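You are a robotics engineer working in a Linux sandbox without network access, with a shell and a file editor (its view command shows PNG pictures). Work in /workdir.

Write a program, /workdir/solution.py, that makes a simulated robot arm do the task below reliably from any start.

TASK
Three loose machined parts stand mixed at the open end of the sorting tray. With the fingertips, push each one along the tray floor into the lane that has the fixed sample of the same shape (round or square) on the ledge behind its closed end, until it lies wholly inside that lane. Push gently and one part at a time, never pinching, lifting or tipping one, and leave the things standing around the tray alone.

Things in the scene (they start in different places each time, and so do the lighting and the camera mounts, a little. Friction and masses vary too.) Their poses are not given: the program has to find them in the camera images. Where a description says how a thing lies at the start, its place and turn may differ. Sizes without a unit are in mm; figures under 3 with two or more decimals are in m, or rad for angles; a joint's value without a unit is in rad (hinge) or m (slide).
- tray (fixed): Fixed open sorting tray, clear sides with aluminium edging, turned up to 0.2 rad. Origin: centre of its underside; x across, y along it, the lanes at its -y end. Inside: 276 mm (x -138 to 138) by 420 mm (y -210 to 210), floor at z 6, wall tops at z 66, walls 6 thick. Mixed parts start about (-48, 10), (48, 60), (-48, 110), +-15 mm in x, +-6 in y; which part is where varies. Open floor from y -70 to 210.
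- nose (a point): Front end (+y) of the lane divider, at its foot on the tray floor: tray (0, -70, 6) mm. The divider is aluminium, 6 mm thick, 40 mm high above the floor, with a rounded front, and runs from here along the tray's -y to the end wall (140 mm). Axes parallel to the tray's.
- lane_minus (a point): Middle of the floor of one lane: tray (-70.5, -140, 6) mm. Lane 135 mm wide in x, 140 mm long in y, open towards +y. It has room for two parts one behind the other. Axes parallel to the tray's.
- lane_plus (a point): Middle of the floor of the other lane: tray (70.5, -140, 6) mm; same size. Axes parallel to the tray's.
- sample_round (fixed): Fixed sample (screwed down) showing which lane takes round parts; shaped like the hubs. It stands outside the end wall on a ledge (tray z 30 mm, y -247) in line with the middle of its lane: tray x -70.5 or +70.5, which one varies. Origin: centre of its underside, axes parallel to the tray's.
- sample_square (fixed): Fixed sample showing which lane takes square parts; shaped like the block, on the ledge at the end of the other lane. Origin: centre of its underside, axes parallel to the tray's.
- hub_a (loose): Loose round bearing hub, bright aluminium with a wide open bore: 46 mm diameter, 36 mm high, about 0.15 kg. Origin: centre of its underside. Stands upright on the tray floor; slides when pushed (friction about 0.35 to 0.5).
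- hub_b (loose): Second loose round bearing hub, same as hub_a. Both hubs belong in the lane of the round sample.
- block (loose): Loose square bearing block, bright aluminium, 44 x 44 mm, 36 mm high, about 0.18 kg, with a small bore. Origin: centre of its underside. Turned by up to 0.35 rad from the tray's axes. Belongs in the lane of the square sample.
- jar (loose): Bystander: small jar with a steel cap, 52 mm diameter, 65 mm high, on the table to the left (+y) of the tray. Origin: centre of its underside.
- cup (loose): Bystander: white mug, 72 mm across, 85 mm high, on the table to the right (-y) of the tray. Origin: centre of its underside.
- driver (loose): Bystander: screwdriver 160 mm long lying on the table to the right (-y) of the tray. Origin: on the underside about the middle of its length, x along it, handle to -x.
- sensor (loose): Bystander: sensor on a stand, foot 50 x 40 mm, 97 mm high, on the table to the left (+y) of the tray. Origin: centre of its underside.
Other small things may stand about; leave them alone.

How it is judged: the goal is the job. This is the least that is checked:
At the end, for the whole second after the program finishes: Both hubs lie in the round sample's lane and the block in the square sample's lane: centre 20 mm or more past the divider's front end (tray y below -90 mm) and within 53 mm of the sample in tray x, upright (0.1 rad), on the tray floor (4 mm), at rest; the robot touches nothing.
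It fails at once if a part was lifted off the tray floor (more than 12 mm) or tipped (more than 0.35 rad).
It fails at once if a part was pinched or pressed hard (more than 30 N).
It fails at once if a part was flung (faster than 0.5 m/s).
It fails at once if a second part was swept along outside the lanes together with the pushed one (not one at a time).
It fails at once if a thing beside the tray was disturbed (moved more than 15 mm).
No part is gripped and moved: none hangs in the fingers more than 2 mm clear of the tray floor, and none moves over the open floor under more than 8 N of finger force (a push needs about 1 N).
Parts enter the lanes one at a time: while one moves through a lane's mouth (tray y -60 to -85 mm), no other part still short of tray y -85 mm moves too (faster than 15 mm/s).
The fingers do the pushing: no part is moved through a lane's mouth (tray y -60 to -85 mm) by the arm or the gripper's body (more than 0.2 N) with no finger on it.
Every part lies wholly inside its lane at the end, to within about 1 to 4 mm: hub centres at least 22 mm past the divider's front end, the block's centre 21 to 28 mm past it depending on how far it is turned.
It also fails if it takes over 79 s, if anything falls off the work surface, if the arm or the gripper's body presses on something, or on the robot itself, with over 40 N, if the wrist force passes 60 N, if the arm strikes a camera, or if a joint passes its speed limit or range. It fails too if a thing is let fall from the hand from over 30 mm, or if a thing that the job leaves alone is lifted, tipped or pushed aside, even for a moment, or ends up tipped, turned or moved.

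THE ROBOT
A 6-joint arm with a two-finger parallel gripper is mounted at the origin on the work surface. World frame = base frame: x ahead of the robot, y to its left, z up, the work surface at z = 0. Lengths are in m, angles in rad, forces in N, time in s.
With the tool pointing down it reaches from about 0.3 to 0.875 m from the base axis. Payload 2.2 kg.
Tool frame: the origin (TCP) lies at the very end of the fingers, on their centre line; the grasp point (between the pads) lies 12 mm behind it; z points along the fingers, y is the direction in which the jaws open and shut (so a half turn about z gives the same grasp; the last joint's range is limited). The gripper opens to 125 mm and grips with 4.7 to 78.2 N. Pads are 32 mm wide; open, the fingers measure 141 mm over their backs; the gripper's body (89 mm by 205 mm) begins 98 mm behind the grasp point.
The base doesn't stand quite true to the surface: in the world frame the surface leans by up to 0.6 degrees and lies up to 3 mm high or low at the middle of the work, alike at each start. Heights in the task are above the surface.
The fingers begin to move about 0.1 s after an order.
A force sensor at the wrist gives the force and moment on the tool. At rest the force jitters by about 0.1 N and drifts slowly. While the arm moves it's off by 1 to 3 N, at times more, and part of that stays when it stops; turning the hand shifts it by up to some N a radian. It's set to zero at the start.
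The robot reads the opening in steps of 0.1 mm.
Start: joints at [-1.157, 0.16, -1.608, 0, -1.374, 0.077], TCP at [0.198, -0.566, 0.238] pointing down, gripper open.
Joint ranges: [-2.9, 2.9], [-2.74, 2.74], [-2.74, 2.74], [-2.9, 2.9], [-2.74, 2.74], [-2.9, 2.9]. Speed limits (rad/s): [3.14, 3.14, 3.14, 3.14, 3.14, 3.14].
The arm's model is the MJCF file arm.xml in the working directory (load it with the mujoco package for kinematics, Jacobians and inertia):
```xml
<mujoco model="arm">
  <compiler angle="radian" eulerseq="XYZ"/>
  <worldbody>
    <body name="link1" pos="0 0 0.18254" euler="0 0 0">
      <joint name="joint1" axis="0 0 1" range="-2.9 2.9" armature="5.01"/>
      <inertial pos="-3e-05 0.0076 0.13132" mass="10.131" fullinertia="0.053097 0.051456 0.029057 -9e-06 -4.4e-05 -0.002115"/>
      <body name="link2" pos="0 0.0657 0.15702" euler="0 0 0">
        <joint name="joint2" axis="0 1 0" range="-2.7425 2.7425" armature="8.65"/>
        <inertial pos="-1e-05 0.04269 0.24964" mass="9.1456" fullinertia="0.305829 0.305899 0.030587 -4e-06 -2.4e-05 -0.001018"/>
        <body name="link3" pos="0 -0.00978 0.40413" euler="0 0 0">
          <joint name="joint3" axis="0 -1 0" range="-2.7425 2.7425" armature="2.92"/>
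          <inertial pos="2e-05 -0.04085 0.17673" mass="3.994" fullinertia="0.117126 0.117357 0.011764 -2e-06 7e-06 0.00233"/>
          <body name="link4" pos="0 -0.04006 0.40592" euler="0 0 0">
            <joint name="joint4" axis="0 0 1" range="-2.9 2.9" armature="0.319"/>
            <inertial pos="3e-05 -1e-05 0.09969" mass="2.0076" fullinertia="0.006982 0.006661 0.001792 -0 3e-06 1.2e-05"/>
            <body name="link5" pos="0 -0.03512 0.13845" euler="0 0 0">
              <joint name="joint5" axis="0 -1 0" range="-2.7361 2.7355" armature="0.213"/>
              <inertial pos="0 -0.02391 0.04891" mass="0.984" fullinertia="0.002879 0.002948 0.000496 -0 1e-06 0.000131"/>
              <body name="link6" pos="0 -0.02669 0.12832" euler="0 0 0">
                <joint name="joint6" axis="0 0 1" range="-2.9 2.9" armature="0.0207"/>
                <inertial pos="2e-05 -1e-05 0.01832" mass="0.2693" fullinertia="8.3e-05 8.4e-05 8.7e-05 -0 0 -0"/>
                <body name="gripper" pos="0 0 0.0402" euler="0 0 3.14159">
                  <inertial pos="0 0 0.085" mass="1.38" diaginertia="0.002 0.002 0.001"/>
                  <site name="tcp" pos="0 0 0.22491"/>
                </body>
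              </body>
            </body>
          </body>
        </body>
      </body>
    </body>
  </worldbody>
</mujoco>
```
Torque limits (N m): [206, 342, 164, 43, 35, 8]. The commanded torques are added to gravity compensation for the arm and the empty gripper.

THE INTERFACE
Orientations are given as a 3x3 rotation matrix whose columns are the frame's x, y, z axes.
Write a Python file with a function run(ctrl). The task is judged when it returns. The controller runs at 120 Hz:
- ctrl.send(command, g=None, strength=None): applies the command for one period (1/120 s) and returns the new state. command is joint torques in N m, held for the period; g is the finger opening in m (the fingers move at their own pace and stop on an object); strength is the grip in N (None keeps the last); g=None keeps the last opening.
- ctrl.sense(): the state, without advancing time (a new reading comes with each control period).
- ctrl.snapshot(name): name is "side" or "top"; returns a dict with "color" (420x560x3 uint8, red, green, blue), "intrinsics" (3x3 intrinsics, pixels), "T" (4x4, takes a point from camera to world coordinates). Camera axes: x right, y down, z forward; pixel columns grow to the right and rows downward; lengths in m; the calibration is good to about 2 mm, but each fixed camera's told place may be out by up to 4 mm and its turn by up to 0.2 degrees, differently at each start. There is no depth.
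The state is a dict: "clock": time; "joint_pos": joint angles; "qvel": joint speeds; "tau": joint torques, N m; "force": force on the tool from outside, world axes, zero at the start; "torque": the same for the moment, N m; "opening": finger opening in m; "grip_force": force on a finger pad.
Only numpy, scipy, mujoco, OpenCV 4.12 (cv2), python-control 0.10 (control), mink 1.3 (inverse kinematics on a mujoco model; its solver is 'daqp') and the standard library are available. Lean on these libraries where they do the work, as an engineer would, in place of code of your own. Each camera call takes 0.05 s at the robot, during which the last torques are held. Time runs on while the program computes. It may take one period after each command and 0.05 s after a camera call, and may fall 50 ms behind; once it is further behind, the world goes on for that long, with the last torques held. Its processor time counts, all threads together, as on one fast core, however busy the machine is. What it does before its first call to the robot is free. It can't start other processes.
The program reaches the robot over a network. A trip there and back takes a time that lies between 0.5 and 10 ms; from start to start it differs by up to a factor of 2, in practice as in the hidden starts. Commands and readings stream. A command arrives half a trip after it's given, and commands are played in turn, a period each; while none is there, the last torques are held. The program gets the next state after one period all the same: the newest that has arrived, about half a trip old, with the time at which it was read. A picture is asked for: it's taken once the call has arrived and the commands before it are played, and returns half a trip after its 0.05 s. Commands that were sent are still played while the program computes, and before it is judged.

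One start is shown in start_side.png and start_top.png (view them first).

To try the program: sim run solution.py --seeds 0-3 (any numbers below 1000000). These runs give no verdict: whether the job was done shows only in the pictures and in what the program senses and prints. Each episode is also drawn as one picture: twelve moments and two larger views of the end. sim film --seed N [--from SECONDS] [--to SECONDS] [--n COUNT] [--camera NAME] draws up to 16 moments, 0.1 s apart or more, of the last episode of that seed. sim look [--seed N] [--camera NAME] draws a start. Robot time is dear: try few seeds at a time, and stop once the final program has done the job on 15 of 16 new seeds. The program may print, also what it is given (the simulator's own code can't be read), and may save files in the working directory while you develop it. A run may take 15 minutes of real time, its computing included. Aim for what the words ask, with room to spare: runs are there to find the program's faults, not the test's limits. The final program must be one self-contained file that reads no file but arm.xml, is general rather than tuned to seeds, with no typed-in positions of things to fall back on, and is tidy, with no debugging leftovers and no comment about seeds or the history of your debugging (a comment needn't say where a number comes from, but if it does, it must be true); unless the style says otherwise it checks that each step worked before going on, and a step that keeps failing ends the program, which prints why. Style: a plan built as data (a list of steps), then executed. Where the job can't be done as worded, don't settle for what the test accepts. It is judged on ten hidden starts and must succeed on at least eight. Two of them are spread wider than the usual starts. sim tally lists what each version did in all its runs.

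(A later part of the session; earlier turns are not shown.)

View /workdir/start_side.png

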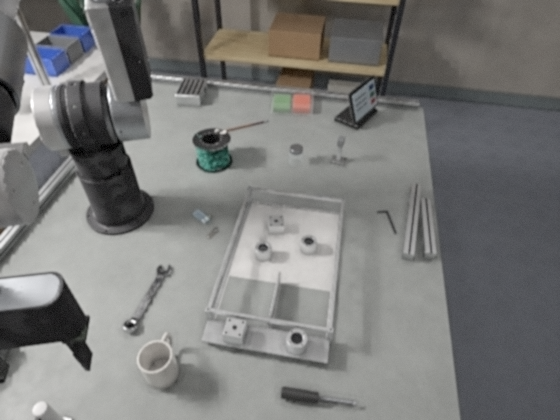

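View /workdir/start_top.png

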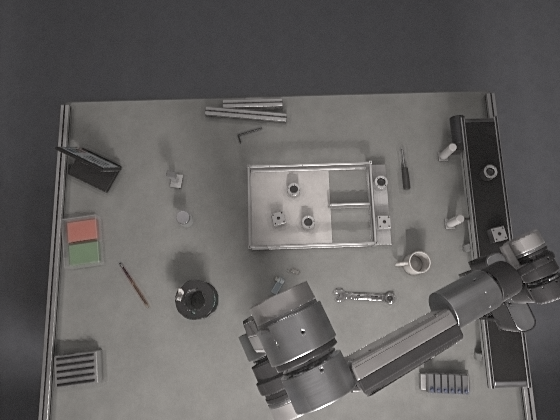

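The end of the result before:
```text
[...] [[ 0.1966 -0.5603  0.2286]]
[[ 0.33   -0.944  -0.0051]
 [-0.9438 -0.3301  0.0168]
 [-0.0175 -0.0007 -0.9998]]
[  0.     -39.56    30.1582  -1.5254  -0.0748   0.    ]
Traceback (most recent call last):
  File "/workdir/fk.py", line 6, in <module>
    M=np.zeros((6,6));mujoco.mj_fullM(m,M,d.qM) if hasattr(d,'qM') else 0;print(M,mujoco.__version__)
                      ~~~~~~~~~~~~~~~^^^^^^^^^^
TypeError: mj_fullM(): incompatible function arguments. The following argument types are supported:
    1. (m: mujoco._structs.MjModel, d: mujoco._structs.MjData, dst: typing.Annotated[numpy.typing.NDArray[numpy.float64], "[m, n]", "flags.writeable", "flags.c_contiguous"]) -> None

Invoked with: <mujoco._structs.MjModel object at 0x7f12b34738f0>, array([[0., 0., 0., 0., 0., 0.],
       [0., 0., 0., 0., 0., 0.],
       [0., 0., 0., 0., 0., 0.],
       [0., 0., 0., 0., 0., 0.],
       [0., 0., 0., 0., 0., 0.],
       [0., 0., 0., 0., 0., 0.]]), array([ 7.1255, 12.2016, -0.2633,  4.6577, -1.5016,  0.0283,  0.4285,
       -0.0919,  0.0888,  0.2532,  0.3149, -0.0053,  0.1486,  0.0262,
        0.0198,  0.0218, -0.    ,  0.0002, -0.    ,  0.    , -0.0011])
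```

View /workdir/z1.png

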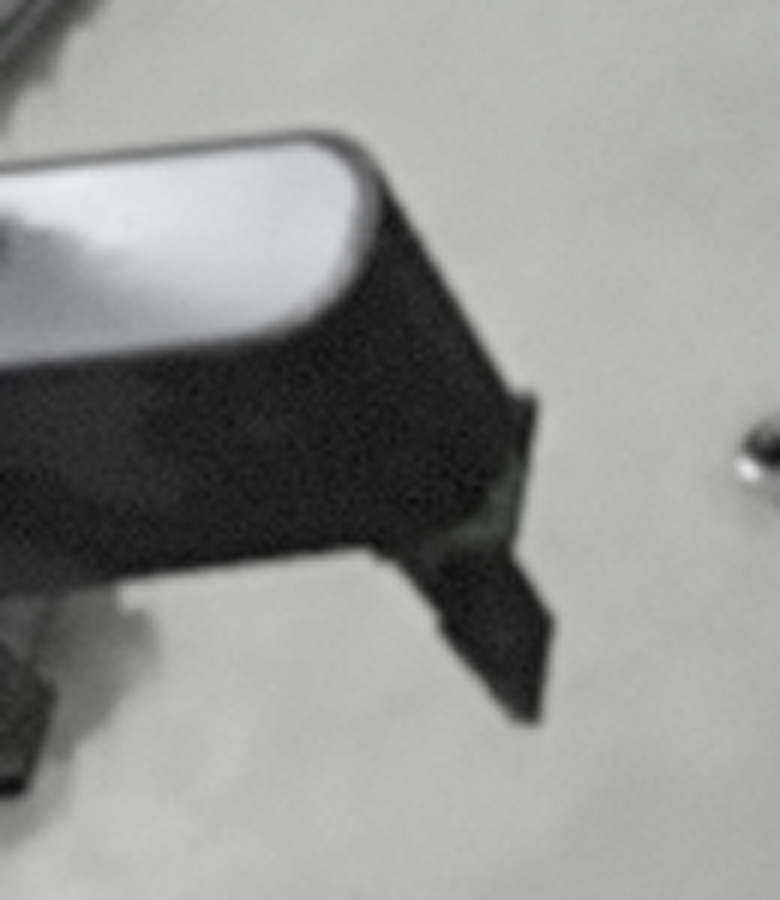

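```bash
cd /workdir; cat > probe2.py <<'E'
import numpy as np, pickle, mujoco
from scipy.spatial.transform import Rotation as Rot
DT=1/120
m=mujoco.MjModel.from_xml_path('arm.xml');d=mujoco.MjData(m)
def fk(q):
    d.qpos[:]=q;mujoco.mj_kinematics(m,d);mujoco.mj_comPos(m,d)
    J=np.zeros((6,6));mujoco.mj_jacSite(m,d,J[:3],J[3:],0)
    return d.site_xpos[0].copy(),d.site_xmat[0].reshape(3,3).copy(),J
def ik(p,R,q):
    q=q.copy()
    for _ in range(200):
        a,B,J=fk(q);e=np.r_[p-a,Rot.from_matrix(R@B.T).as_rotvec()]
        dq=np.linalg.solve(J.T@J+1e-4*np.eye(6),J.T@e);q+=dq*min(1,0.1/max(abs(dq).max(),1e-9))
    return q
def mass(q):
    d.qpos[:]=q;d.qvel[:]=0;mujoco.mj_forward(m,d);M=np.zeros((6,6));mujoco.mj_fullM(m,d,M);return M
def down(a): return np.array([[np.cos(a),np.sin(a),0],[np.sin(a),-np.cos(a),0],[0,0,-1]])
q0=np.array([-1.157, 0.16, -1.608, 0, -1.374, 0.077])
qa=ik(np.array([0.55,-0.45,0.45]),down(-np.pi/2),q0)
R1=Rot.from_euler('y',-1.2).as_matrix()@down(-np.pi/2)
qb=ik(np.array([0.62,-0.53,0.62]),R1,qa)
qc=ik(np.array([0.55,-0.1,0.2]),down(-np.pi/2),q0)
qd=ik(np.array([0.55,0.0,0.2]),down(-np.pi/2),q0)
qe=ik(np.array([0.65,0.0,0.2]),down(-np.pi/2+0.5),q0)
if __name__=='__main__': print(qa,qb,fk(qb)[0],qc,qd,qe,sep='\n')
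KP=np.array([1500,2000,900,150,100,15.]);KD=np.array([160,220,85,9,6,0.7]);KI=KP*3
def run(ctrl):
    s=ctrl.sense();log=[];shots=[];I=np.zeros(6);cur=[s['joint_pos'].copy()];st=[s]
    def move(q1,T,g=None,hold=0.4):
        q0=cur[0];n=int(T/DT)
        for i in range(n+int(hold/DT)):
            u=min(1,(i+1)/n);D=q1-q0
            q=q0+D*(10*u**3-15*u**4+6*u**5);v=D*(30*u**2-60*u**3+30*u**4)/T;a=D*(60*u-180*u**2+120*u**3)/T**2
            s=st[0];e=q-v*0.012-s['joint_pos'];I[:]+=KI*e*DT
            t=mass(q)@a+KP*e+KD*(v-s['qvel'])+I
            st[0]=s=ctrl.send(t,g=g);log.append((s,q,v,a,t))
        cur[0]=q1
    def shot():
        for n in('side','top'):shots.append((n,st[0],ctrl.snapshot(n)))
    move(qa,1.6,0.024);shot();move(qb,1.5);shot()
    for k in (0.5,1.0,1.57,2.1):
        move(qb+np.r_[0,0,0,0,0,k*(-1 if qb[5]>0 else 1)],0.6,hold=0.2);shot()
    move(qa,1.8,hold=0);move(qc,1.6);shot();move(qd,2);shot();move(qe,2,hold=1);shot()
    pickle.dump((log,shots),open('p2.pkl','wb'))
E
python probe2.py
```

```text
[-6.21023754e-01  4.73301152e-01 -8.29465349e-01  5.25495258e-17
 -1.83882615e+00  9.49775226e-01]
[-1.10483099  0.10047035 -1.3309245   1.10648413 -1.19787271  0.3174978 ]
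[ 0.62 -0.53  0.62]
[-9.75627969e-02  8.30050355e-02 -1.76478950e+00  7.51580592e-18
 -1.29379811e+00  1.47323618e+00]
[ 8.36429501e-02  6.10094167e-02 -1.78800667e+00  5.49507515e-18
 -1.29257657e+00  1.65444193e+00]
[ 7.07513201e-02  3.02101439e-01 -1.51353948e+00 -6.47964224e-18
 -1.32595174e+00  1.14155030e+00]
```

```bash
cd /workdir; sim run probe2.py --seeds 6; python -c "import matplotlib; print(matplotlib.__version__)"; cat > a2.py <<'E'
import pickle,numpy as np,cv2
from probe2 import *
np.set_printoptions(precision=2,suppress=True,linewidth=200)
log,shots=pickle.load(open('p2.pkl','rb'))
for s,q,v,a,t in log[::16]:
    print('%.2f'%s['clock'],(q-v*.012-s['joint_pos'])*1e3,(fk(q-v*.012)[0]-fk(s['joint_pos'])[0])*1e3,t,s['force'],s['opening'])
ims=[]
for n,s,sh in shots:
    if n!='side':continue
    p,R,_=fk(s['joint_pos']);T=np.linalg.inv(sh['T']);K=sh['intrinsics']
    def pr(x):
        u=K@(T[:3,:3]@x+T[:3,3]);return u[:2]/u[2]
    c=pr(p-R[:,2]*0.05);k=3
    im=cv2.warpAffine(sh['color'][...,::-1],np.array([[k,0,250-k*c[0]],[0,k,250-k*c[1]]]),(500,500),flags=cv2.INTER_CUBIC)
    im=(255*(im/255.)**0.6).astype(np.uint8)
    for z in (0,-.03,-.06,-.11):
      for x in(-.016,.016):
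        for y in (-.02,-.012,.012,.02):
            u=(pr(p+R@[x,y,z])-c)*k+250;cv2.circle(im,tuple(int(round(w)) for w in u),1,(0,0,255),-1)
    ims.append(im)
cv2.imwrite('z1.png',np.vstack([np.hstack(ims[i:i+3]) for i in (0,3,6)]))
E
python a2.py
```

View /workdir/z1.png

```text
seed 6: ran (18.54 s)
  peaks (forces smoothed over 0.04 s; joint_speed as a share of its limit): {'wrist_N': 2.53, 'joint_speed': 0.91}
seed 6 drawn, picture: /workdir/pics/film_13_6.png
1 run
3.11.2
0.01 [-0.01 -0.   -0.01  0.   -0.   -0.  ] [-0.01  0.   -0.  ] [ 0.67 -0.09  0.4   0.02  0.    0.  ] [ 0.02 -0.05  0.17] 0.125001
0.14 [ 0.99  0.79  1.24  0.27 -1.74  3.99] [0.59 0.37 0.18] [10.69  9.52  9.31  0.19 -0.56  0.17] [-1.27  0.22  0.09] 0.120486
0.28 [-0.28  0.15 -0.2   0.24 -4.61  7.01] [-0.88  1.73 -0.18] [13.   10.37 11.16  0.26 -0.92  0.26] [-2.7  -0.16 -1.18] 0.08849399999999999
0.41 [-2.13 -1.04 -3.08  0.12 -1.59  3.42] [-2.08  1.33 -1.  ] [13.51 10.27 10.92  0.26 -0.88  0.3 ] [-1.78 -0.28  0.55] 0.051987
0.54 [-3.2  -2.   -4.9  -0.11  0.21  1.1 ] [-2.86  0.85 -1.36] [12.51  8.86  9.84  0.19 -1.    0.34] [-0.24  0.64 -0.94] 0.026445
0.68 [-3.56 -2.43 -5.74 -0.46  1.02 -0.87] [-3.24  0.32 -1.5 ] [10.45  7.09  7.87  0.01 -1.09  0.35] [ 0.79 -1.24 -0.7 ] 0.024123
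0.81 [-3.61 -2.4  -5.74 -0.92  1.72 -2.7 ] [-3.21 -0.45 -1.45] [ 6.94  5.32  5.15 -0.19 -1.09  0.35] [-0.74 -1.99  1.13] 0.023993999999999998
0.94 [-3.3  -2.08 -5.12 -1.4   2.31 -4.27] [-2.76 -1.17 -1.26] [ 3.06  2.56  2.4  -0.44 -1.    0.32] [ 1.14  2.86 -1.82] 0.023993999999999998
1.07 [-2.74 -1.41 -4.01 -1.85  2.73 -5.37] [-2.04 -1.69 -1.05] [-1.61  1.48  0.06 -0.71 -0.87  0.27] [ 0.85 -1.27  0.7 ] 0.023993999999999998
1.21 [-1.89 -0.64 -2.74 -2.14  2.84 -5.98] [-1.2  -1.79 -0.88] [-3.56  0.35 -1.57 -0.95 -0.72  0.22] [2.7  1.26 1.82] 0.023993999999999998
1.34 [-1.17 -0.13 -1.65 -1.92  2.52 -6.04] [-0.56 -1.53 -0.66] [-4.95  0.3  -1.91 -0.95 -0.61  0.17] [2.12 0.74 0.89] 0.023993999999999998
1.48 [-0.62  0.02 -1.03 -0.58  1.97 -5.72] [ 0.   -0.82 -0.52] [-2.2   2.1  -0.23 -0.75 -0.61  0.14] [0.74 0.58 0.9 ] 0.023993999999999998
1.61 [-0.87 -0.38 -1.51 -0.27  1.75 -5.24] [-0.23 -0.72 -0.51] [ 3.63  4.36  3.31 -0.58 -0.66  0.14] [-0.28 -0.5   0.64] 0.023993999999999998
1.74 [-1.79 -0.59 -1.95 -0.33  1.75 -5.24] [-0.77 -1.16 -0.59] [ 3.51  4.71  3.08 -0.61 -0.6   0.11] [ 0.12 -0.13  0.27] 0.023993999999999998
1.88 [-1.62 -0.61 -1.93 -0.26  1.74 -5.24] [-0.68 -1.05 -0.56] [ 2.62  4.14  2.46 -0.64 -0.54  0.08] [-0.15 -0.37  0.27] 0.023993999999999998
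2.12 [-1.67 -0.61 -1.93 -0.29  1.74 -5.23] [-0.71 -1.09 -0.57] [ 1.03  3.33  1.59 -0.58 -0.44  0.05] [-0.14 -0.22  0.16] 0.023993999999999998
2.25 [-3.06 -1.95 -3.8   3.55  4.99 -8.73] [ 0.11 -1.09 -0.82] [-12.06 -13.33  -7.08   1.44   0.78  -0.13] [ 0.55 -0.43  0.49] 0.023993999999999998
2.38 [ -1.34  -1.6   -3.14   1.48   8.49 -12.27] [ 1.67 -1.68 -0.54] [-13.9  -15.37  -8.02   1.62   1.3   -0.25] [-0.49  0.81  0.1 ] 0.023993999999999998
2.52 [ 1.54  0.33  0.01 -3.2   2.36 -6.78] [ 0.66 -0.69 -0.14] [-13.17 -15.44  -7.46   1.67   1.15  -0.28] [ 1.93 -1.31  0.96] 0.023993999999999998
2.65 [ 3.29  1.76  2.24 -5.92 -0.74 -3.35] [ 0.31 -0.2  -0.28] [-10.45 -13.23  -6.61   1.62   1.19  -0.3 ] [-0.22 -1.02  1.79] 0.023993999999999998
2.78 [ 3.72  2.38  3.23 -7.66 -2.17 -0.78] [-0.13 -0.14 -0.79] [-7.47 -9.74 -5.54  1.31  1.14 -0.31] [ 0.5  -1.98 -0.01] 0.023993999999999998
2.92 [ 3.35  2.4   3.33 -8.31 -3.08  1.22] [-0.54  0.05 -1.43] [-3.94 -5.69 -3.9   0.93  0.98 -0.29] [-0.57 -0.3  -3.27] 0.023993999999999998
3.05 [ 2.57  2.14  2.73 -7.74 -3.41  2.63] [-0.63  0.33 -1.96] [-0.79 -0.43 -2.38  0.51  0.75 -0.27] [0.29 1.3  1.33] 0.023993999999999998
3.18 [ 1.57  1.6   1.76 -6.13 -3.3   3.63] [-0.55  0.51 -2.03] [ 1.66  2.95 -1.39  0.17  0.51 -0.23] [1.36 1.63 4.02] 0.023993999999999998
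3.32 [ 0.72  0.91  0.95 -4.1  -2.63  4.18] [-0.42  0.47 -1.5 ] [ 3.02  4.48 -0.92 -0.02  0.35 -0.18] [-0.56 -0.21  1.95] 0.023993999999999998
3.45 [ 0.28  0.38  0.62 -2.41 -1.92  4.29] [-0.3   0.39 -0.78] [ 1.76  3.15 -1.16  0.05  0.37 -0.15] [-0.49  0.07  2.4 ] 0.023993999999999998
3.58 [ 0.56  0.44  0.91 -2.15 -1.8   4.18] [-0.06  0.52 -0.53] [-2.56 -2.7  -2.93  0.45  0.6  -0.14] [-0.14 -0.52  0.95] 0.023993999999999998
3.72 [ 1.53  1.05  1.37 -2.53 -2.04  4.16] [ 0.48  0.96 -0.8 ] [-3.46 -3.77 -3.35  0.52  0.65 -0.13] [-0.24 -0.21  0.53] 0.023993999999999998
3.85 [ 1.48  1.05  1.41 -2.55 -2.    4.16] [ 0.46  0.9  -0.77] [-3.22 -3.48 -2.83  0.36  0.58 -0.1 ] [-0.05 -0.08  0.39] 0.023993999999999998
3.98 [ 1.49  1.08  1.37 -2.56 -2.    4.16] [ 0.46  0.91 -0.82] [-2.06 -3.16 -2.54  0.2   0.48 -0.08] [ 0.04 -0.08  0.38] 0.023993999999999998
4.22 [ 1.51  1.07  1.38 -2.56 -2.02  4.2 ] [ 0.47  0.93 -0.81] [-1.39 -1.99 -1.89  0.06  0.4  -0.4 ] [0.2  0.25 0.73] 0.023993999999999998
4.35 [ 1.51  1.06  1.39 -2.56 -2.01  0.76] [ 0.47  0.92 -0.8 ] [-0.64 -0.67 -1.46 -0.1   0.32 -0.52] [0.42 1.25 1.02] 0.023993999999999998
4.48 [ 1.51  1.07  1.39 -2.55 -2.01 -3.65] [ 0.47  0.93 -0.8 ] [ 0.35  0.19 -0.73 -0.25  0.24 -0.34] [ 0.31 -0.31  0.37] 0.023993999999999998
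4.62 [ 1.51  1.07  1.38 -2.55 -2.01 -0.64] [ 0.47  0.93 -0.81] [ 1.43  0.83 -0.38 -0.42  0.15 -0.09] [ 0.12 -0.    0.66] 0.023993999999999998
4.75 [ 1.51  1.07  1.38 -2.55 -2.02  9.44] [ 0.47  0.93 -0.81] [ 1.85  1.99  0.1  -0.58  0.08 -0.12] [-0.07 -0.19  0.56] 0.023993999999999998
4.88 [ 1.51  1.06  1.38 -2.55 -2.01  9.73] [ 0.47  0.93 -0.8 ] [ 3.33  2.24  0.5  -0.72 -0.   -0.08] [-0.18 -0.05  0.49] 0.023993999999999998
5.12 [ 1.5   1.08  1.38 -1.73 -2.    8.83] [ 0.61  1.02 -0.58] [ 4.36  3.15  1.11 -0.64 -0.08 -0.4 ] [ 1.04 -0.62 -0.54] 0.023993999999999998
5.26 [ 1.51  1.06  1.4  -0.6  -2.    3.48] [ 0.82  1.19 -0.21] [ 5.1   4.51  1.49 -0.59 -0.16 -0.51] [-0.39  0.43 -0.67] 0.023993999999999998
5.39 [ 0.8   1.07  1.4  -0.42 -1.98 -1.95] [ 0.48  0.76 -0.16] [ 4.07  4.93  2.17 -0.63 -0.24 -0.34] [ 0.95 -0.62  0.02] 0.023993999999999998
5.53 [ 0.26  0.82  1.37 -0.41 -2.    0.41] [0.15 0.5  0.  ] [ 4.07  4.92  2.65 -0.67 -0.33 -0.09] [0.26 0.19 1.49] 0.023993999999999998
5.66 [ 0.07  0.39  1.4  -0.4  -2.01 10.09] [0.   0.49 0.36] [ 4.13  4.42  3.01 -0.67 -0.41 -0.12] [ 0.27 -0.12  0.6 ] 0.023993999999999998
5.79 [ 0.    0.23  1.39 -0.41 -2.01 10.32] [-0.06  0.49  0.46] [ 4.17  4.66  3.78 -0.71 -0.49 -0.08] [-0.11 -0.23  0.51] 0.023993999999999998
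6.03 [ 0.01  0.17  1.39 -0.41 -2.01  9.74] [-0.06  0.51  0.51] [ 4.09  5.11  4.13 -0.74 -0.56 -0.43] [-0.3  -0.89  0.19] 0.023993999999999998
6.16 [ 0.    0.13  1.25 -0.3  -1.97  3.86] [-0.05  0.53  0.48] [ 4.37  4.78  3.95 -0.7  -0.63 -0.57] [-0.24  0.24 -0.28] 0.023993999999999998
6.29 [ 0.02  0.19  0.31  0.51 -2.02 -2.29] [ 0.05  0.76 -0.01] [ 3.91  5.26  3.58 -0.6  -0.72 -0.37] [ 0.15 -0.25  1.33] 0.023993999999999998
6.42 [ 0.01  0.17 -0.01  0.51 -2.01  0.44] [ 0.03  0.79 -0.22] [ 4.3   5.84  3.58 -0.58 -0.79 -0.08] [0.01 1.01 0.61] 0.023993999999999998
6.56 [ 0.03 -0.11 -0.04  0.52 -1.78 11.48] [0.01 0.78 0.  ] [ 3.88  4.4   3.62 -0.54 -0.8  -0.11] [-0.48 -0.55  0.17] 0.023993999999999998
6.69 [-0.01 -0.22 -0.01  0.51  0.19 11.76] [0.07 0.05 0.33] [ 4.03  4.19  3.8  -0.52 -0.66 -0.07] [-0.22 -0.16  0.11] 0.023993999999999998
6.93 [ 0.01 -0.2  -0.03  0.5   0.27  9.83] [0.08 0.03 0.31] [ 3.91  4.06  3.66 -0.5  -0.67 -0.42] [-0.07 -0.02  1.06] 0.023993999999999998
7.07 [ 0.01 -0.21 -0.03  0.5   0.28  3.85] [0.08 0.03 0.32] [ 4.25  4.38  3.56 -0.46 -0.67 -0.54] [-0.61  0.71  1.04] 0.023993999999999998
7.20 [ 0.01 -0.21 -0.04  0.51  0.27 -1.91] [0.08 0.03 0.31] [ 3.87  4.28  3.55 -0.43 -0.65 -0.35] [ 0.68 -0.54 -0.47] 0.023993999999999998
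7.33 [ 0.01 -0.2  -0.04  0.51  0.27  0.53] [0.08 0.03 0.31] [ 4.14  3.9   3.47 -0.4  -0.65 -0.09] [-0.27 -0.13  1.1 ] 0.023993999999999998
7.47 [ 0.01 -0.21 -0.03  0.5   0.28 10.73] [0.08 0.03 0.31] [ 4.46  3.74  3.51 -0.37 -0.64 -0.12] [-0.01 -0.65  0.29] 0.023993999999999998
7.60 [ 0.01 -0.21 -0.04  0.5   0.28 11.  ] [0.08 0.03 0.31] [ 4.12  3.38  3.59 -0.34 -0.62 -0.07] [-0.1  -0.5   0.18] 0.023993999999999998
7.83 [-0.28 -0.17 -0.14  0.06 -0.25 14.61] [-0.18 -0.02  0.02] [ 7.16  8.39  5.15 -0.96 -0.96  0.21] [-0.3  -0.73  0.46] 0.023993999999999998
7.97 [-1.52 -0.79 -1.48  1.14  1.06 14.32] [-0.72 -0.82  0.  ] [ 9.28 11.    5.86 -1.26 -1.04  0.37] [-0.79 -1.88  0.94] 0.023993999999999998
8.10 [-2.42 -1.74 -2.26  3.41  2.21  7.18] [-0.8  -1.13  0.96] [10.5  11.83  6.44 -1.37 -1.14  0.49] [-1.61 -2.59 -0.13] 0.023993999999999998
8.23 [-2.96 -2.37 -2.79  5.1   3.01  2.25] [-0.61 -1.19  1.6 ] [10.63 11.6   6.44 -1.45 -1.15  0.6 ] [ 1.19 -0.66 -0.5 ] 0.023993999999999998
8.37 [-3.21 -2.76 -3.16  6.34  3.66 -2.26] [-0.19 -1.03  1.92] [ 9.25  9.99  6.08 -1.4  -1.1   0.68] [-2.02 -1.84  1.56] 0.023993999999999998
8.50 [-3.28 -2.9  -3.3   7.3   4.13 -6.67] [ 0.35 -0.7   1.95] [ 8.11  8.13  5.71 -1.28 -1.02  0.72] [-0.85  0.75  0.24] 0.023993999999999998
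8.63 [ -3.09  -2.76  -3.23   7.74   4.3  -10.76] [ 0.86 -0.24  1.61] [ 5.99  5.32  4.88 -1.05 -0.92  0.7 ] [-0.92 -1.19  0.25] 0.023993999999999998
8.77 [ -2.86  -2.45  -3.03   7.62   4.12 -14.18] [1.08 0.12 1.  ] [ 3.92  2.6   3.9  -0.83 -0.83  0.64] [-0.45 -0.15  1.48] 0.023993999999999998
8.90 [ -2.36  -1.93  -2.73   7.02   3.67 -16.64] [1.15 0.42 0.3 ] [ 1.84  0.82  2.75 -0.53 -0.74  0.53] [-0.89 -0.18  0.3 ] 0.023993999999999998
9.03 [ -1.92  -1.24  -2.21   5.71   3.13 -17.88] [ 0.98  0.34 -0.26] [-0.32 -0.75  2.07 -0.36 -0.63  0.4 ] [ 1.17 -0.07  1.79] 0.023993999999999998
9.17 [ -1.37  -0.56  -1.67   4.16   2.48 -17.88] [ 0.78  0.21 -0.61] [-1.36 -1.2   1.52 -0.24 -0.57  0.27] [-0.13 -0.17  1.64] 0.023993999999999998
9.30 [ -0.9   -0.16  -1.13   2.74   1.92 -16.72] [ 0.61  0.06 -0.62] [-0.77 -1.03  1.82 -0.2  -0.53  0.17] [1.45 0.04 1.05] 0.023993999999999998
9.43 [ -0.72  -0.11  -0.89   1.94   1.51 -14.83] [ 0.42 -0.02 -0.5 ] [ 1.16  2.06  2.43 -0.35 -0.58  0.12] [ 0.58 -0.03  0.28] 0.023993999999999998
9.57 [ -1.03  -0.49  -1.02   2.     1.45 -13.59] [ 0.22 -0.12 -0.31] [ 6.04  2.25  0.95 -0.46 -0.57  0.11] [ 0.28 -0.44  0.34] 0.023993999999999998
9.70 [-2.08 -2.28 -4.66  2.37  6.03 -9.  ] [ 0.4  -0.99 -0.98] [ 11.81 -12.44 -11.44  -0.03   0.66   0.19] [-0.09 -1.54  1.03] 0.023993999999999998
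9.83 [-3.46 -2.12 -1.82  2.42 10.3  -4.63] [ 1.83 -3.07  0.37] [ 14.14 -14.36 -11.63   0.21   1.17   0.22] [-1.12 -1.51  1.95] 0.023993999999999998
9.97 [-4.39 -0.23  2.41  2.36  3.3  -3.34] [ 0.39 -2.78  1.3 ] [ 13.53 -13.09 -11.71   0.32   0.89   0.24] [-1.26 -1.8   0.01] 0.023993999999999998
10.10 [-4.74  1.53  4.75  2.21 -0.64 -2.74] [-0.13 -2.66  1.37] [ 11.3  -11.62 -10.75   0.31   0.85   0.26] [ 0.9  -0.41  2.99] 0.023993999999999998
10.23 [-4.74  2.44  5.69  1.97 -2.56 -2.76] [-0.17 -2.57  1.33] [ 7.9  -9.15 -8.58  0.24  0.78  0.27] [ 0.64 -2.09  2.37] 0.023993999999999998
10.37 [-4.28  2.64  5.74  1.73 -3.46 -3.02] [-0.01 -2.22  1.3 ] [ 4.11 -5.7  -5.44  0.15  0.69  0.26] [-0.79  0.89 -1.06] 0.023993999999999998
10.50 [-3.39  2.35  5.28  1.53 -3.25 -3.44] [ 0.39 -1.67  1.29] [ 0.48 -2.34 -1.9   0.02  0.69  0.24] [0.28 2.99 0.26] 0.023993999999999998
10.63 [-2.29  1.86  4.23  1.43 -2.42 -3.72] [ 0.66 -0.96  1.07] [-2.37  0.49  1.12 -0.01  0.69  0.22] [ 0.31 -1.39 -0.32] 0.023993999999999998
10.77 [-1.15  1.19  3.05  1.43 -1.44 -3.83] [ 0.78 -0.23  0.85] [-3.43  1.98  3.27  0.02  0.69  0.19] [-0.94 -0.33 -1.51] 0.023993999999999998
10.90 [-0.39  0.6   2.01  1.5  -0.66 -3.7 ] [0.73 0.27 0.63] [-3.01  2.03  3.34  0.14  0.69  0.16] [-0.19 -0.21  1.12] 0.023993999999999998
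11.03 [-0.2   0.35  1.57  1.71 -0.5  -3.44] [0.62 0.47 0.53] [ 0.16 -0.69  0.62  0.43  0.68  0.14] [-1.07  0.52  0.82] 0.023993999999999998
11.17 [-0.93  0.81  2.46  1.66 -0.86 -3.26] [0.82 0.03 0.73] [ 3.97 -4.09 -3.22  0.65  0.65  0.14] [ 0.74 -0.45  0.68] 0.023993999999999998
11.30 [-1.32  0.96  2.66  0.33 -0.86 -3.25] [ 0.84 -0.69  0.83] [ 3.49 -3.99 -2.64  0.56  0.65  0.12] [ 0.19 -0.4   0.65] 0.023993999999999998
11.43 [-1.32  0.96  2.68  0.31 -0.85 -3.25] [ 0.86 -0.7   0.85] [ 2.63 -2.96 -1.64  0.58  0.62  0.1 ] [ 0.29 -0.4   0.61] 0.023993999999999998
11.68 [-1.31  0.96  2.67  0.3  -0.85 -3.26] [ 0.85 -0.7   0.85] [ 2.75 -1.9  -0.86  0.64  0.58  0.09] [ 0.24 -0.46  0.6 ] 0.023993999999999998
11.81 [-0.54  0.86  2.56  0.37 -0.84 -2.41] [ 0.89 -0.25  0.84] [ 5.28 -2.46 -0.13  0.72  0.54  0.09] [ 0.23 -0.64  0.87] 0.023993999999999998
11.94 [-0.17  0.39  2.08  0.37 -0.81  1.39] [ 0.74 -0.02  0.85] [ 6.12 -3.94 -0.03  0.74  0.52  0.17] [-0.22 -1.19  0.71] 0.023993999999999998
12.07 [-0.4  -0.53  1.09  0.37 -0.78  2.17] [ 0.33 -0.11  0.84] [ 6.11 -5.55 -0.85  0.77  0.48  0.17] [-0.38 -0.87  0.68] 0.023993999999999998
12.21 [-0.71 -0.63 -0.55  0.37 -0.68  0.96] [-0.54 -0.22  0.04] [ 6.4  -5.08 -2.58  0.78  0.46  0.18] [ 0.01 -0.21  0.93] 0.023993999999999998
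12.34 [-0.94 -0.25 -2.54  0.39 -0.62  0.36] [-1.65 -0.28 -1.22] [ 5.79 -4.65 -4.54  0.8   0.46  0.18] [ 1.47 -1.14  0.93] 0.023993999999999998
12.47 [-1.07  0.06 -2.28 -0.02 -0.42 -0.12] [-1.48 -0.55 -1.23] [ 5.41 -4.67 -3.9   0.66  0.45  0.18] [ 0.4  -0.03  0.46] 0.023993999999999998
12.61 [-1.15  0.07 -1.09 -0.66 -0.27 -0.46] [-0.76 -0.88 -0.57] [ 4.36 -4.78 -3.59  0.59  0.45  0.18] [ 0.95 -1.77  0.28] 0.023993999999999998
12.74 [-1.12  0.09 -0.46 -0.68 -0.13 -0.73] [-0.34 -0.88 -0.25] [ 4.14 -4.54 -3.72  0.53  0.47  0.18] [-1.35 -0.32  0.53] 0.023993999999999998
12.88 [-1.03  0.08 -0.16 -0.72  0.02 -0.94] [-0.1  -0.84 -0.09] [ 3.67 -4.26 -3.54  0.45  0.47  0.18] [-1.45  0.14  0.57] 0.023993999999999998
13.01 [-0.79  0.07 -0.08 -0.72  0.13 -1.04] [ 0.01 -0.71 -0.04] [ 2.97 -4.   -3.55  0.41  0.49  0.17] [-0.37 -0.67 -0.25] 0.023993999999999998
13.14 [-0.59  0.06  0.01 -0.73  0.25 -1.08] [ 0.12 -0.59  0.02] [ 2.8  -4.21 -3.46  0.34  0.49  0.16] [0.96 0.87 0.43] 0.023993999999999998
13.28 [-0.43  0.06 -0.01 -0.73  0.32 -1.04] [ 0.15 -0.5   0.01] [ 2.63 -4.51 -3.54  0.29  0.52  0.16] [-0.03 -0.81 -0.11] 0.023993999999999998
13.41 [-0.27 -0.02  0.03 -0.72  0.36 -0.94] [ 0.19 -0.41  0.07] [ 2.71 -4.29 -3.52  0.27  0.56  0.15] [-0.29 -0.31  0.31] 0.023993999999999998
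13.54 [-0.2  -0.01  0.03 -0.7   0.37 -0.83] [ 0.2  -0.36  0.06] [ 3.43 -3.94 -3.53  0.26  0.55  0.15] [-0.03 -0.17  0.32] 0.023993999999999998
13.68 [-0.31  0.02  0.   -0.66  0.39 -0.76] [ 0.18 -0.4   0.03] [ 3.75 -4.41 -3.59  0.26  0.58  0.15] [ 0.1  -0.61  0.51] 0.023993999999999998
13.81 [-0.34  0.02  0.   -0.66  0.38 -0.76] [ 0.18 -0.42  0.03] [ 3.81 -4.59 -3.6   0.2   0.58  0.14] [ 0.07 -0.53  0.44] 0.023993999999999998
13.94 [-0.35  0.02 -0.01 -0.66  0.37 -0.76] [ 0.17 -0.43  0.02] [ 3.77 -4.5  -3.71  0.14  0.6   0.14] [-0.03 -0.52  0.48] 0.023993999999999998
14.18 [-0.36  0.03  0.   -0.66  0.38 -0.77] [ 0.18 -0.43  0.03] [ 3.46 -3.87 -3.12  0.13  0.62  0.13] [ 0.11 -0.42  0.47] 0.023993999999999998
14.31 [-0.42  1.16  1.29 -0.67  0.22 -3.18] [ 0.65 -0.43  0.08] [2.8  5.25 0.74 0.06 0.63 0.04] [ 0.04 -0.4   0.41] 0.023993999999999998
14.44 [ -0.73   2.96   5.27  -0.72  -0.27 -13.61] [ 2.37 -0.48  1.17] [ 1.51 10.23  6.35  0.03  0.55 -0.21] [-0.68  0.38  0.03] 0.023993999999999998
14.57 [ -1.28   1.69   4.77  -0.69  -1.83 -11.99] [ 1.66 -0.84  1.6 ] [-0.16  8.15  5.91 -0.02  0.33 -0.22] [-0.21 -0.42  0.44] 0.023993999999999998
14.71 [-2.17  0.21  1.89 -0.67 -4.17 -6.6 ] [-0.61 -1.53  0.91] [-2.95  7.73  4.91 -0.05 -0.06 -0.23] [ 1.34 -1.14  0.25] 0.023993999999999998
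14.84 [-3.21 -0.7   0.01 -0.75 -7.27 -3.36] [-2.71 -2.36  0.44] [-5.16  7.54  4.79 -0.11 -0.64 -0.24] [-0.6   0.11  0.28] 0.023993999999999998
14.97 [-2.41 -1.14 -0.98 -0.67 -7.59 -1.18] [-3.31 -1.93  0.18] [-4.35  7.25  4.38 -0.12 -0.78 -0.24] [-1.26 -0.19  0.73] 0.023993999999999998
15.11 [-1.32 -1.38 -1.36 -0.67 -3.77  0.46] [-1.98 -1.2   0.14] [-4.01  5.33  4.16 -0.16 -0.65 -0.25] [0.07 0.38 1.22] 0.023993999999999998
15.24 [-0.6  -1.41 -1.4  -0.67 -2.12  1.59] [-1.35 -0.72  0.16] [-4.02  4.98  3.72 -0.19 -0.71 -0.24] [-0.13  0.95  0.38] 0.023993999999999998
15.38 [-0.25 -1.23 -1.36 -0.66 -1.29  2.37] [-1.02 -0.48  0.09] [-3.69  3.32  3.3  -0.24 -0.72 -0.22] [0.3  0.89 0.01] 0.023993999999999998
15.51 [-0.09 -1.03 -1.18 -0.66 -0.7   2.78] [-0.72 -0.36  0.07] [-3.76  1.83  2.86 -0.29 -0.73 -0.21] [ 0.21 -0.69  0.9 ] 0.023993999999999998
15.64 [-0.03 -0.74 -0.93 -0.67 -0.37  2.93] [-0.5  -0.31  0.03] [-3.85  2.02  2.69 -0.33 -0.74 -0.19] [0.18 0.63 0.46] 0.023993999999999998
15.78 [-0.   -0.47 -0.68 -0.68 -0.22  2.87] [-0.35 -0.29 -0.01] [-3.82  1.62  2.78 -0.36 -0.74 -0.17] [ 0.33 -0.88  0.64] 0.023993999999999998
15.91 [-0.01 -0.21 -0.44 -0.67 -0.11  2.62] [-0.22 -0.28 -0.06] [-3.75  1.94  2.65 -0.39 -0.74 -0.15] [ 0.14 -0.18  0.19] 0.023993999999999998
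16.04 [-0.02 -0.15 -0.36 -0.68 -0.04  2.28] [-0.16 -0.29 -0.05] [-3.56  3.15  3.16 -0.46 -0.7  -0.15] [-0.34 -0.2   0.66] 0.023993999999999998
16.18 [-0.02 -0.28 -0.48 -0.69 -0.01  2.07] [-0.19 -0.29 -0.03] [-4.27  4.47  3.45 -0.5  -0.68 -0.14] [-0.37 -0.14  0.61] 0.023993999999999998
16.31 [-0.01 -0.36 -0.47 -0.69 -0.01  2.08] [-0.18 -0.29  0.02] [-4.2   5.02  3.55 -0.52 -0.68 -0.13] [-0.39 -0.18  0.46] 0.023993999999999998
16.44 [-0.01 -0.35 -0.48 -0.69 -0.01  2.08] [-0.17 -0.28  0.02] [-4.27  4.32  3.26 -0.57 -0.69 -0.12] [-0.35 -0.11  0.58] 0.023993999999999998
16.57 [-0.01 -0.35 -0.49 -0.68 -0.01  2.07] [-0.18 -0.28  0.01] [-4.09  4.21  3.17 -0.59 -0.7  -0.11] [-0.29 -0.1   0.58] 0.023993999999999998
16.71 [-0.01 -0.35 -0.48 -0.69 -0.01  2.07] [-0.18 -0.28  0.02] [-4.28  3.46  2.77 -0.68 -0.69 -0.09] [-0.19 -0.27  0.56] 0.023993999999999998
16.84 [-0.01 -0.35 -0.48 -0.69 -0.01  2.08] [-0.18 -0.28  0.02] [-4.17  3.46  2.72 -0.72 -0.69 -0.08] [-0.19 -0.2   0.58] 0.023993999999999998
16.98 [-0.01 -0.35 -0.48 -0.68 -0.01  2.07] [-0.18 -0.28  0.01] [-4.3   2.92  2.52 -0.75 -0.68 -0.07] [-0.37 -0.25  0.48] 0.023993999999999998
17.11 [-0.02 -0.35 -0.48 -0.05 -0.01  2.08] [-0.2  -0.05 -0.02] [-4.37  2.25  2.42 -0.61 -0.7  -0.06] [-0.25  0.02  0.87] 0.023993999999999998
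```

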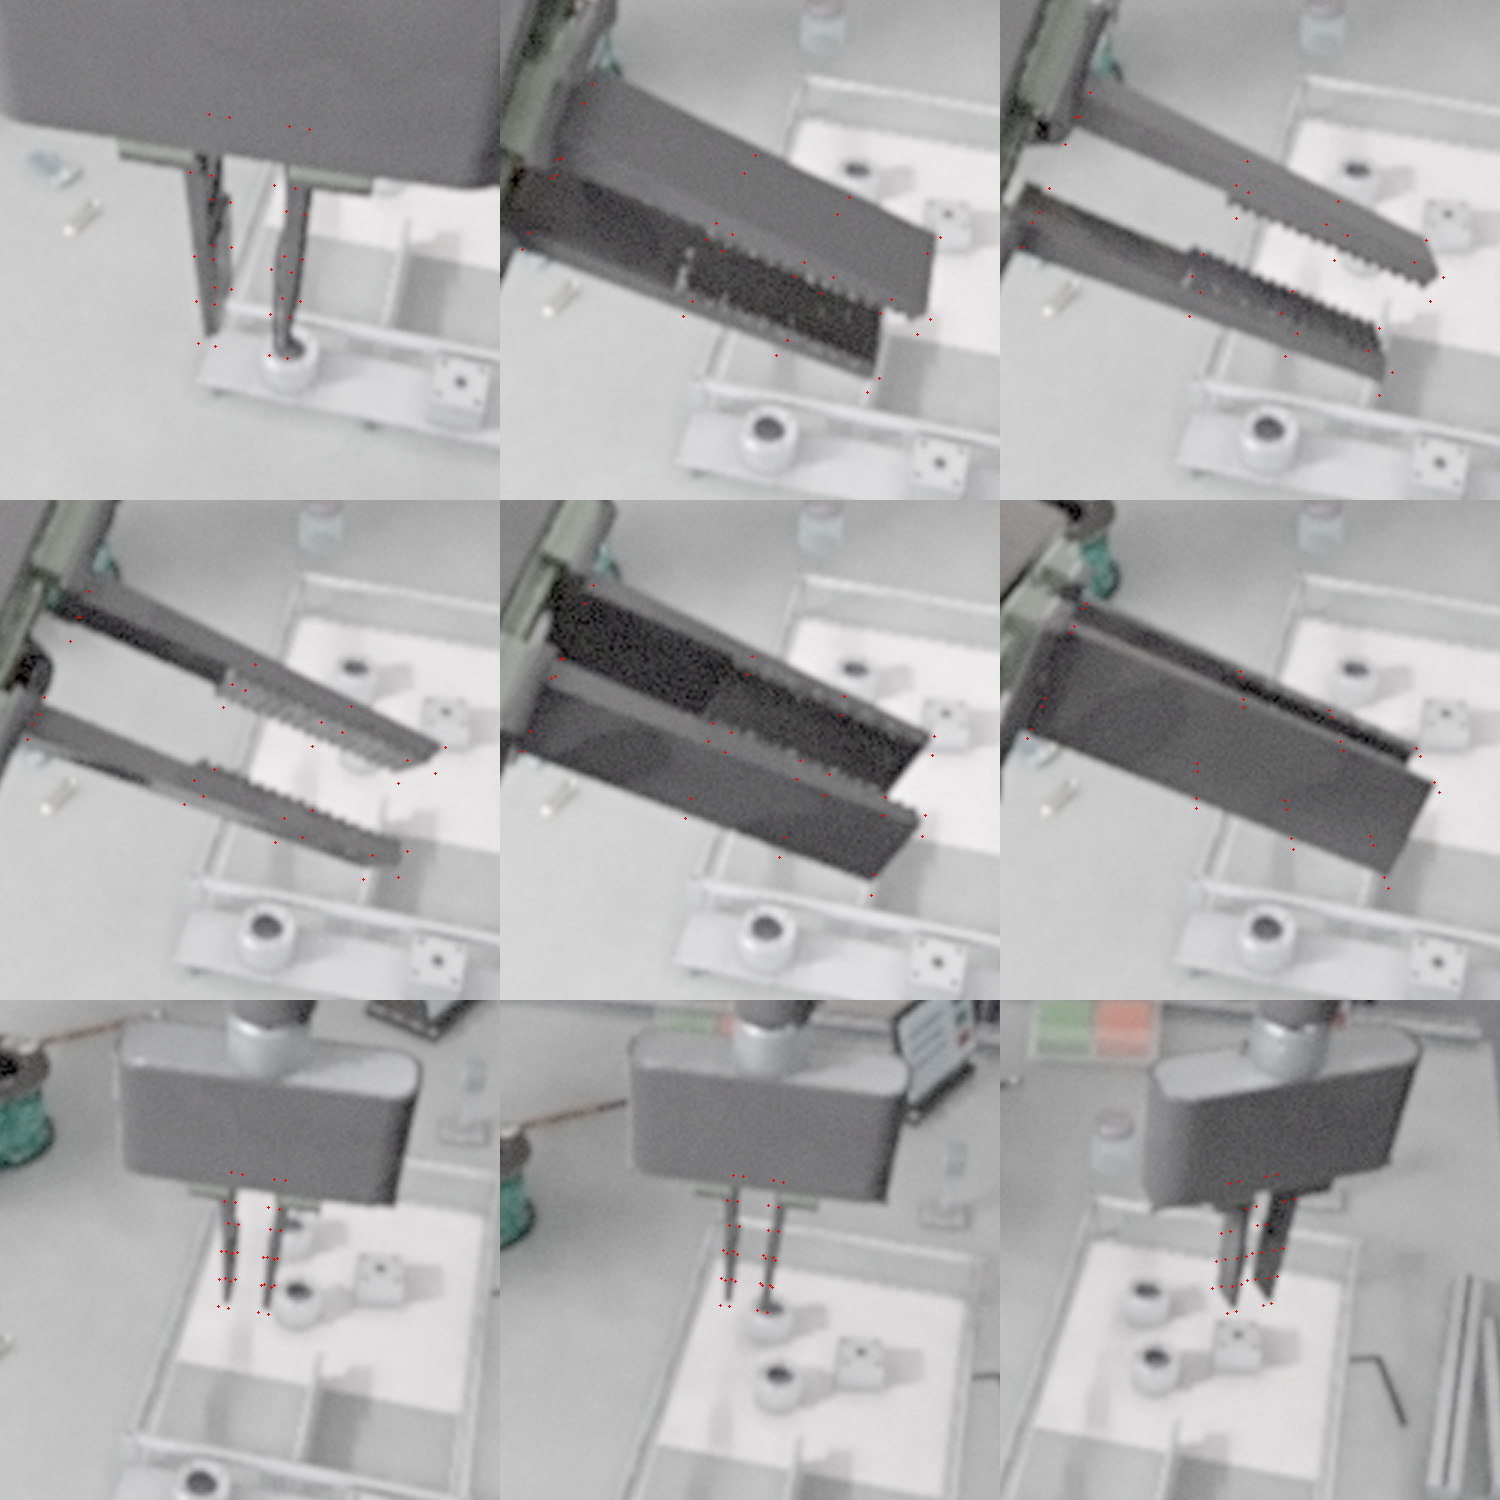

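```bash
cd /workdir; cat > a3.py <<'E'
import pickle,numpy as np,matplotlib;matplotlib.use('Agg');import matplotlib.pyplot as plt
from probe2 import *
np.set_printoptions(precision=3,suppress=True,linewidth=200)
log,shots=pickle.load(open('p2.pkl','rb'))
t=np.array([l[0]['clock'] for l in log]);Q=np.array([l[0]['joint_pos'] for l in log]);V=np.array([l[0]['qvel'] for l in log])
qr,vr,ar,u=[np.array([l[i] for l in log]) for i in (1,2,3,4)]
print(np.unique(np.round(np.diff(t),4),return_counts=True))
f,ax=plt.subplots(6,2,figsize=(18,13))
for j in range(6):
    ax[j,0].plot(t,vr[:,j]-V[:,j],label='vr-qvel');ax[j,0].plot(t,vr[:,j]-np.gradient(Q[:,j],t),lw=.6);ax[j,0].plot(t,vr[:,j]*.1,'k',lw=.5)
F=[]
for q,v,a,x in zip(qr,vr,ar,u):
    M=mass(q);g=d.qfrc_bias.copy();d.qvel[:]=v;mujoco.mj_forward(m,d);F.append(x-M@a-(d.qfrc_bias-g))
F=np.array(F)
for j in range(6):
    ax[j,1].plot(vr[:,j],F[:,j],'.',ms=2);k=abs(vr[:,j])>.04
    print(j,np.linalg.lstsq(np.c_[np.sign(vr[k,j]),vr[k,j],np.ones(k.sum())],F[k,j])[0])
plt.tight_layout();plt.savefig('z1.png',dpi=80)
E
python a3.py
```

View /workdir/z1.png

```text
(array([0.008, 0.008, 0.108, 0.108, 0.117, 0.117]), array([1299,  648,    2,    2,    1,    3]))
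0 [ 4.157  3.259 -0.058]
1 [ 5.112  2.179 -0.128]
2 [ 3.751  1.945 -0.03 ]
3 [0.615 0.38  0.004]
4 [ 0.662  0.447 -0.007]
5 [ 0.144  0.201 -0.   ]
```

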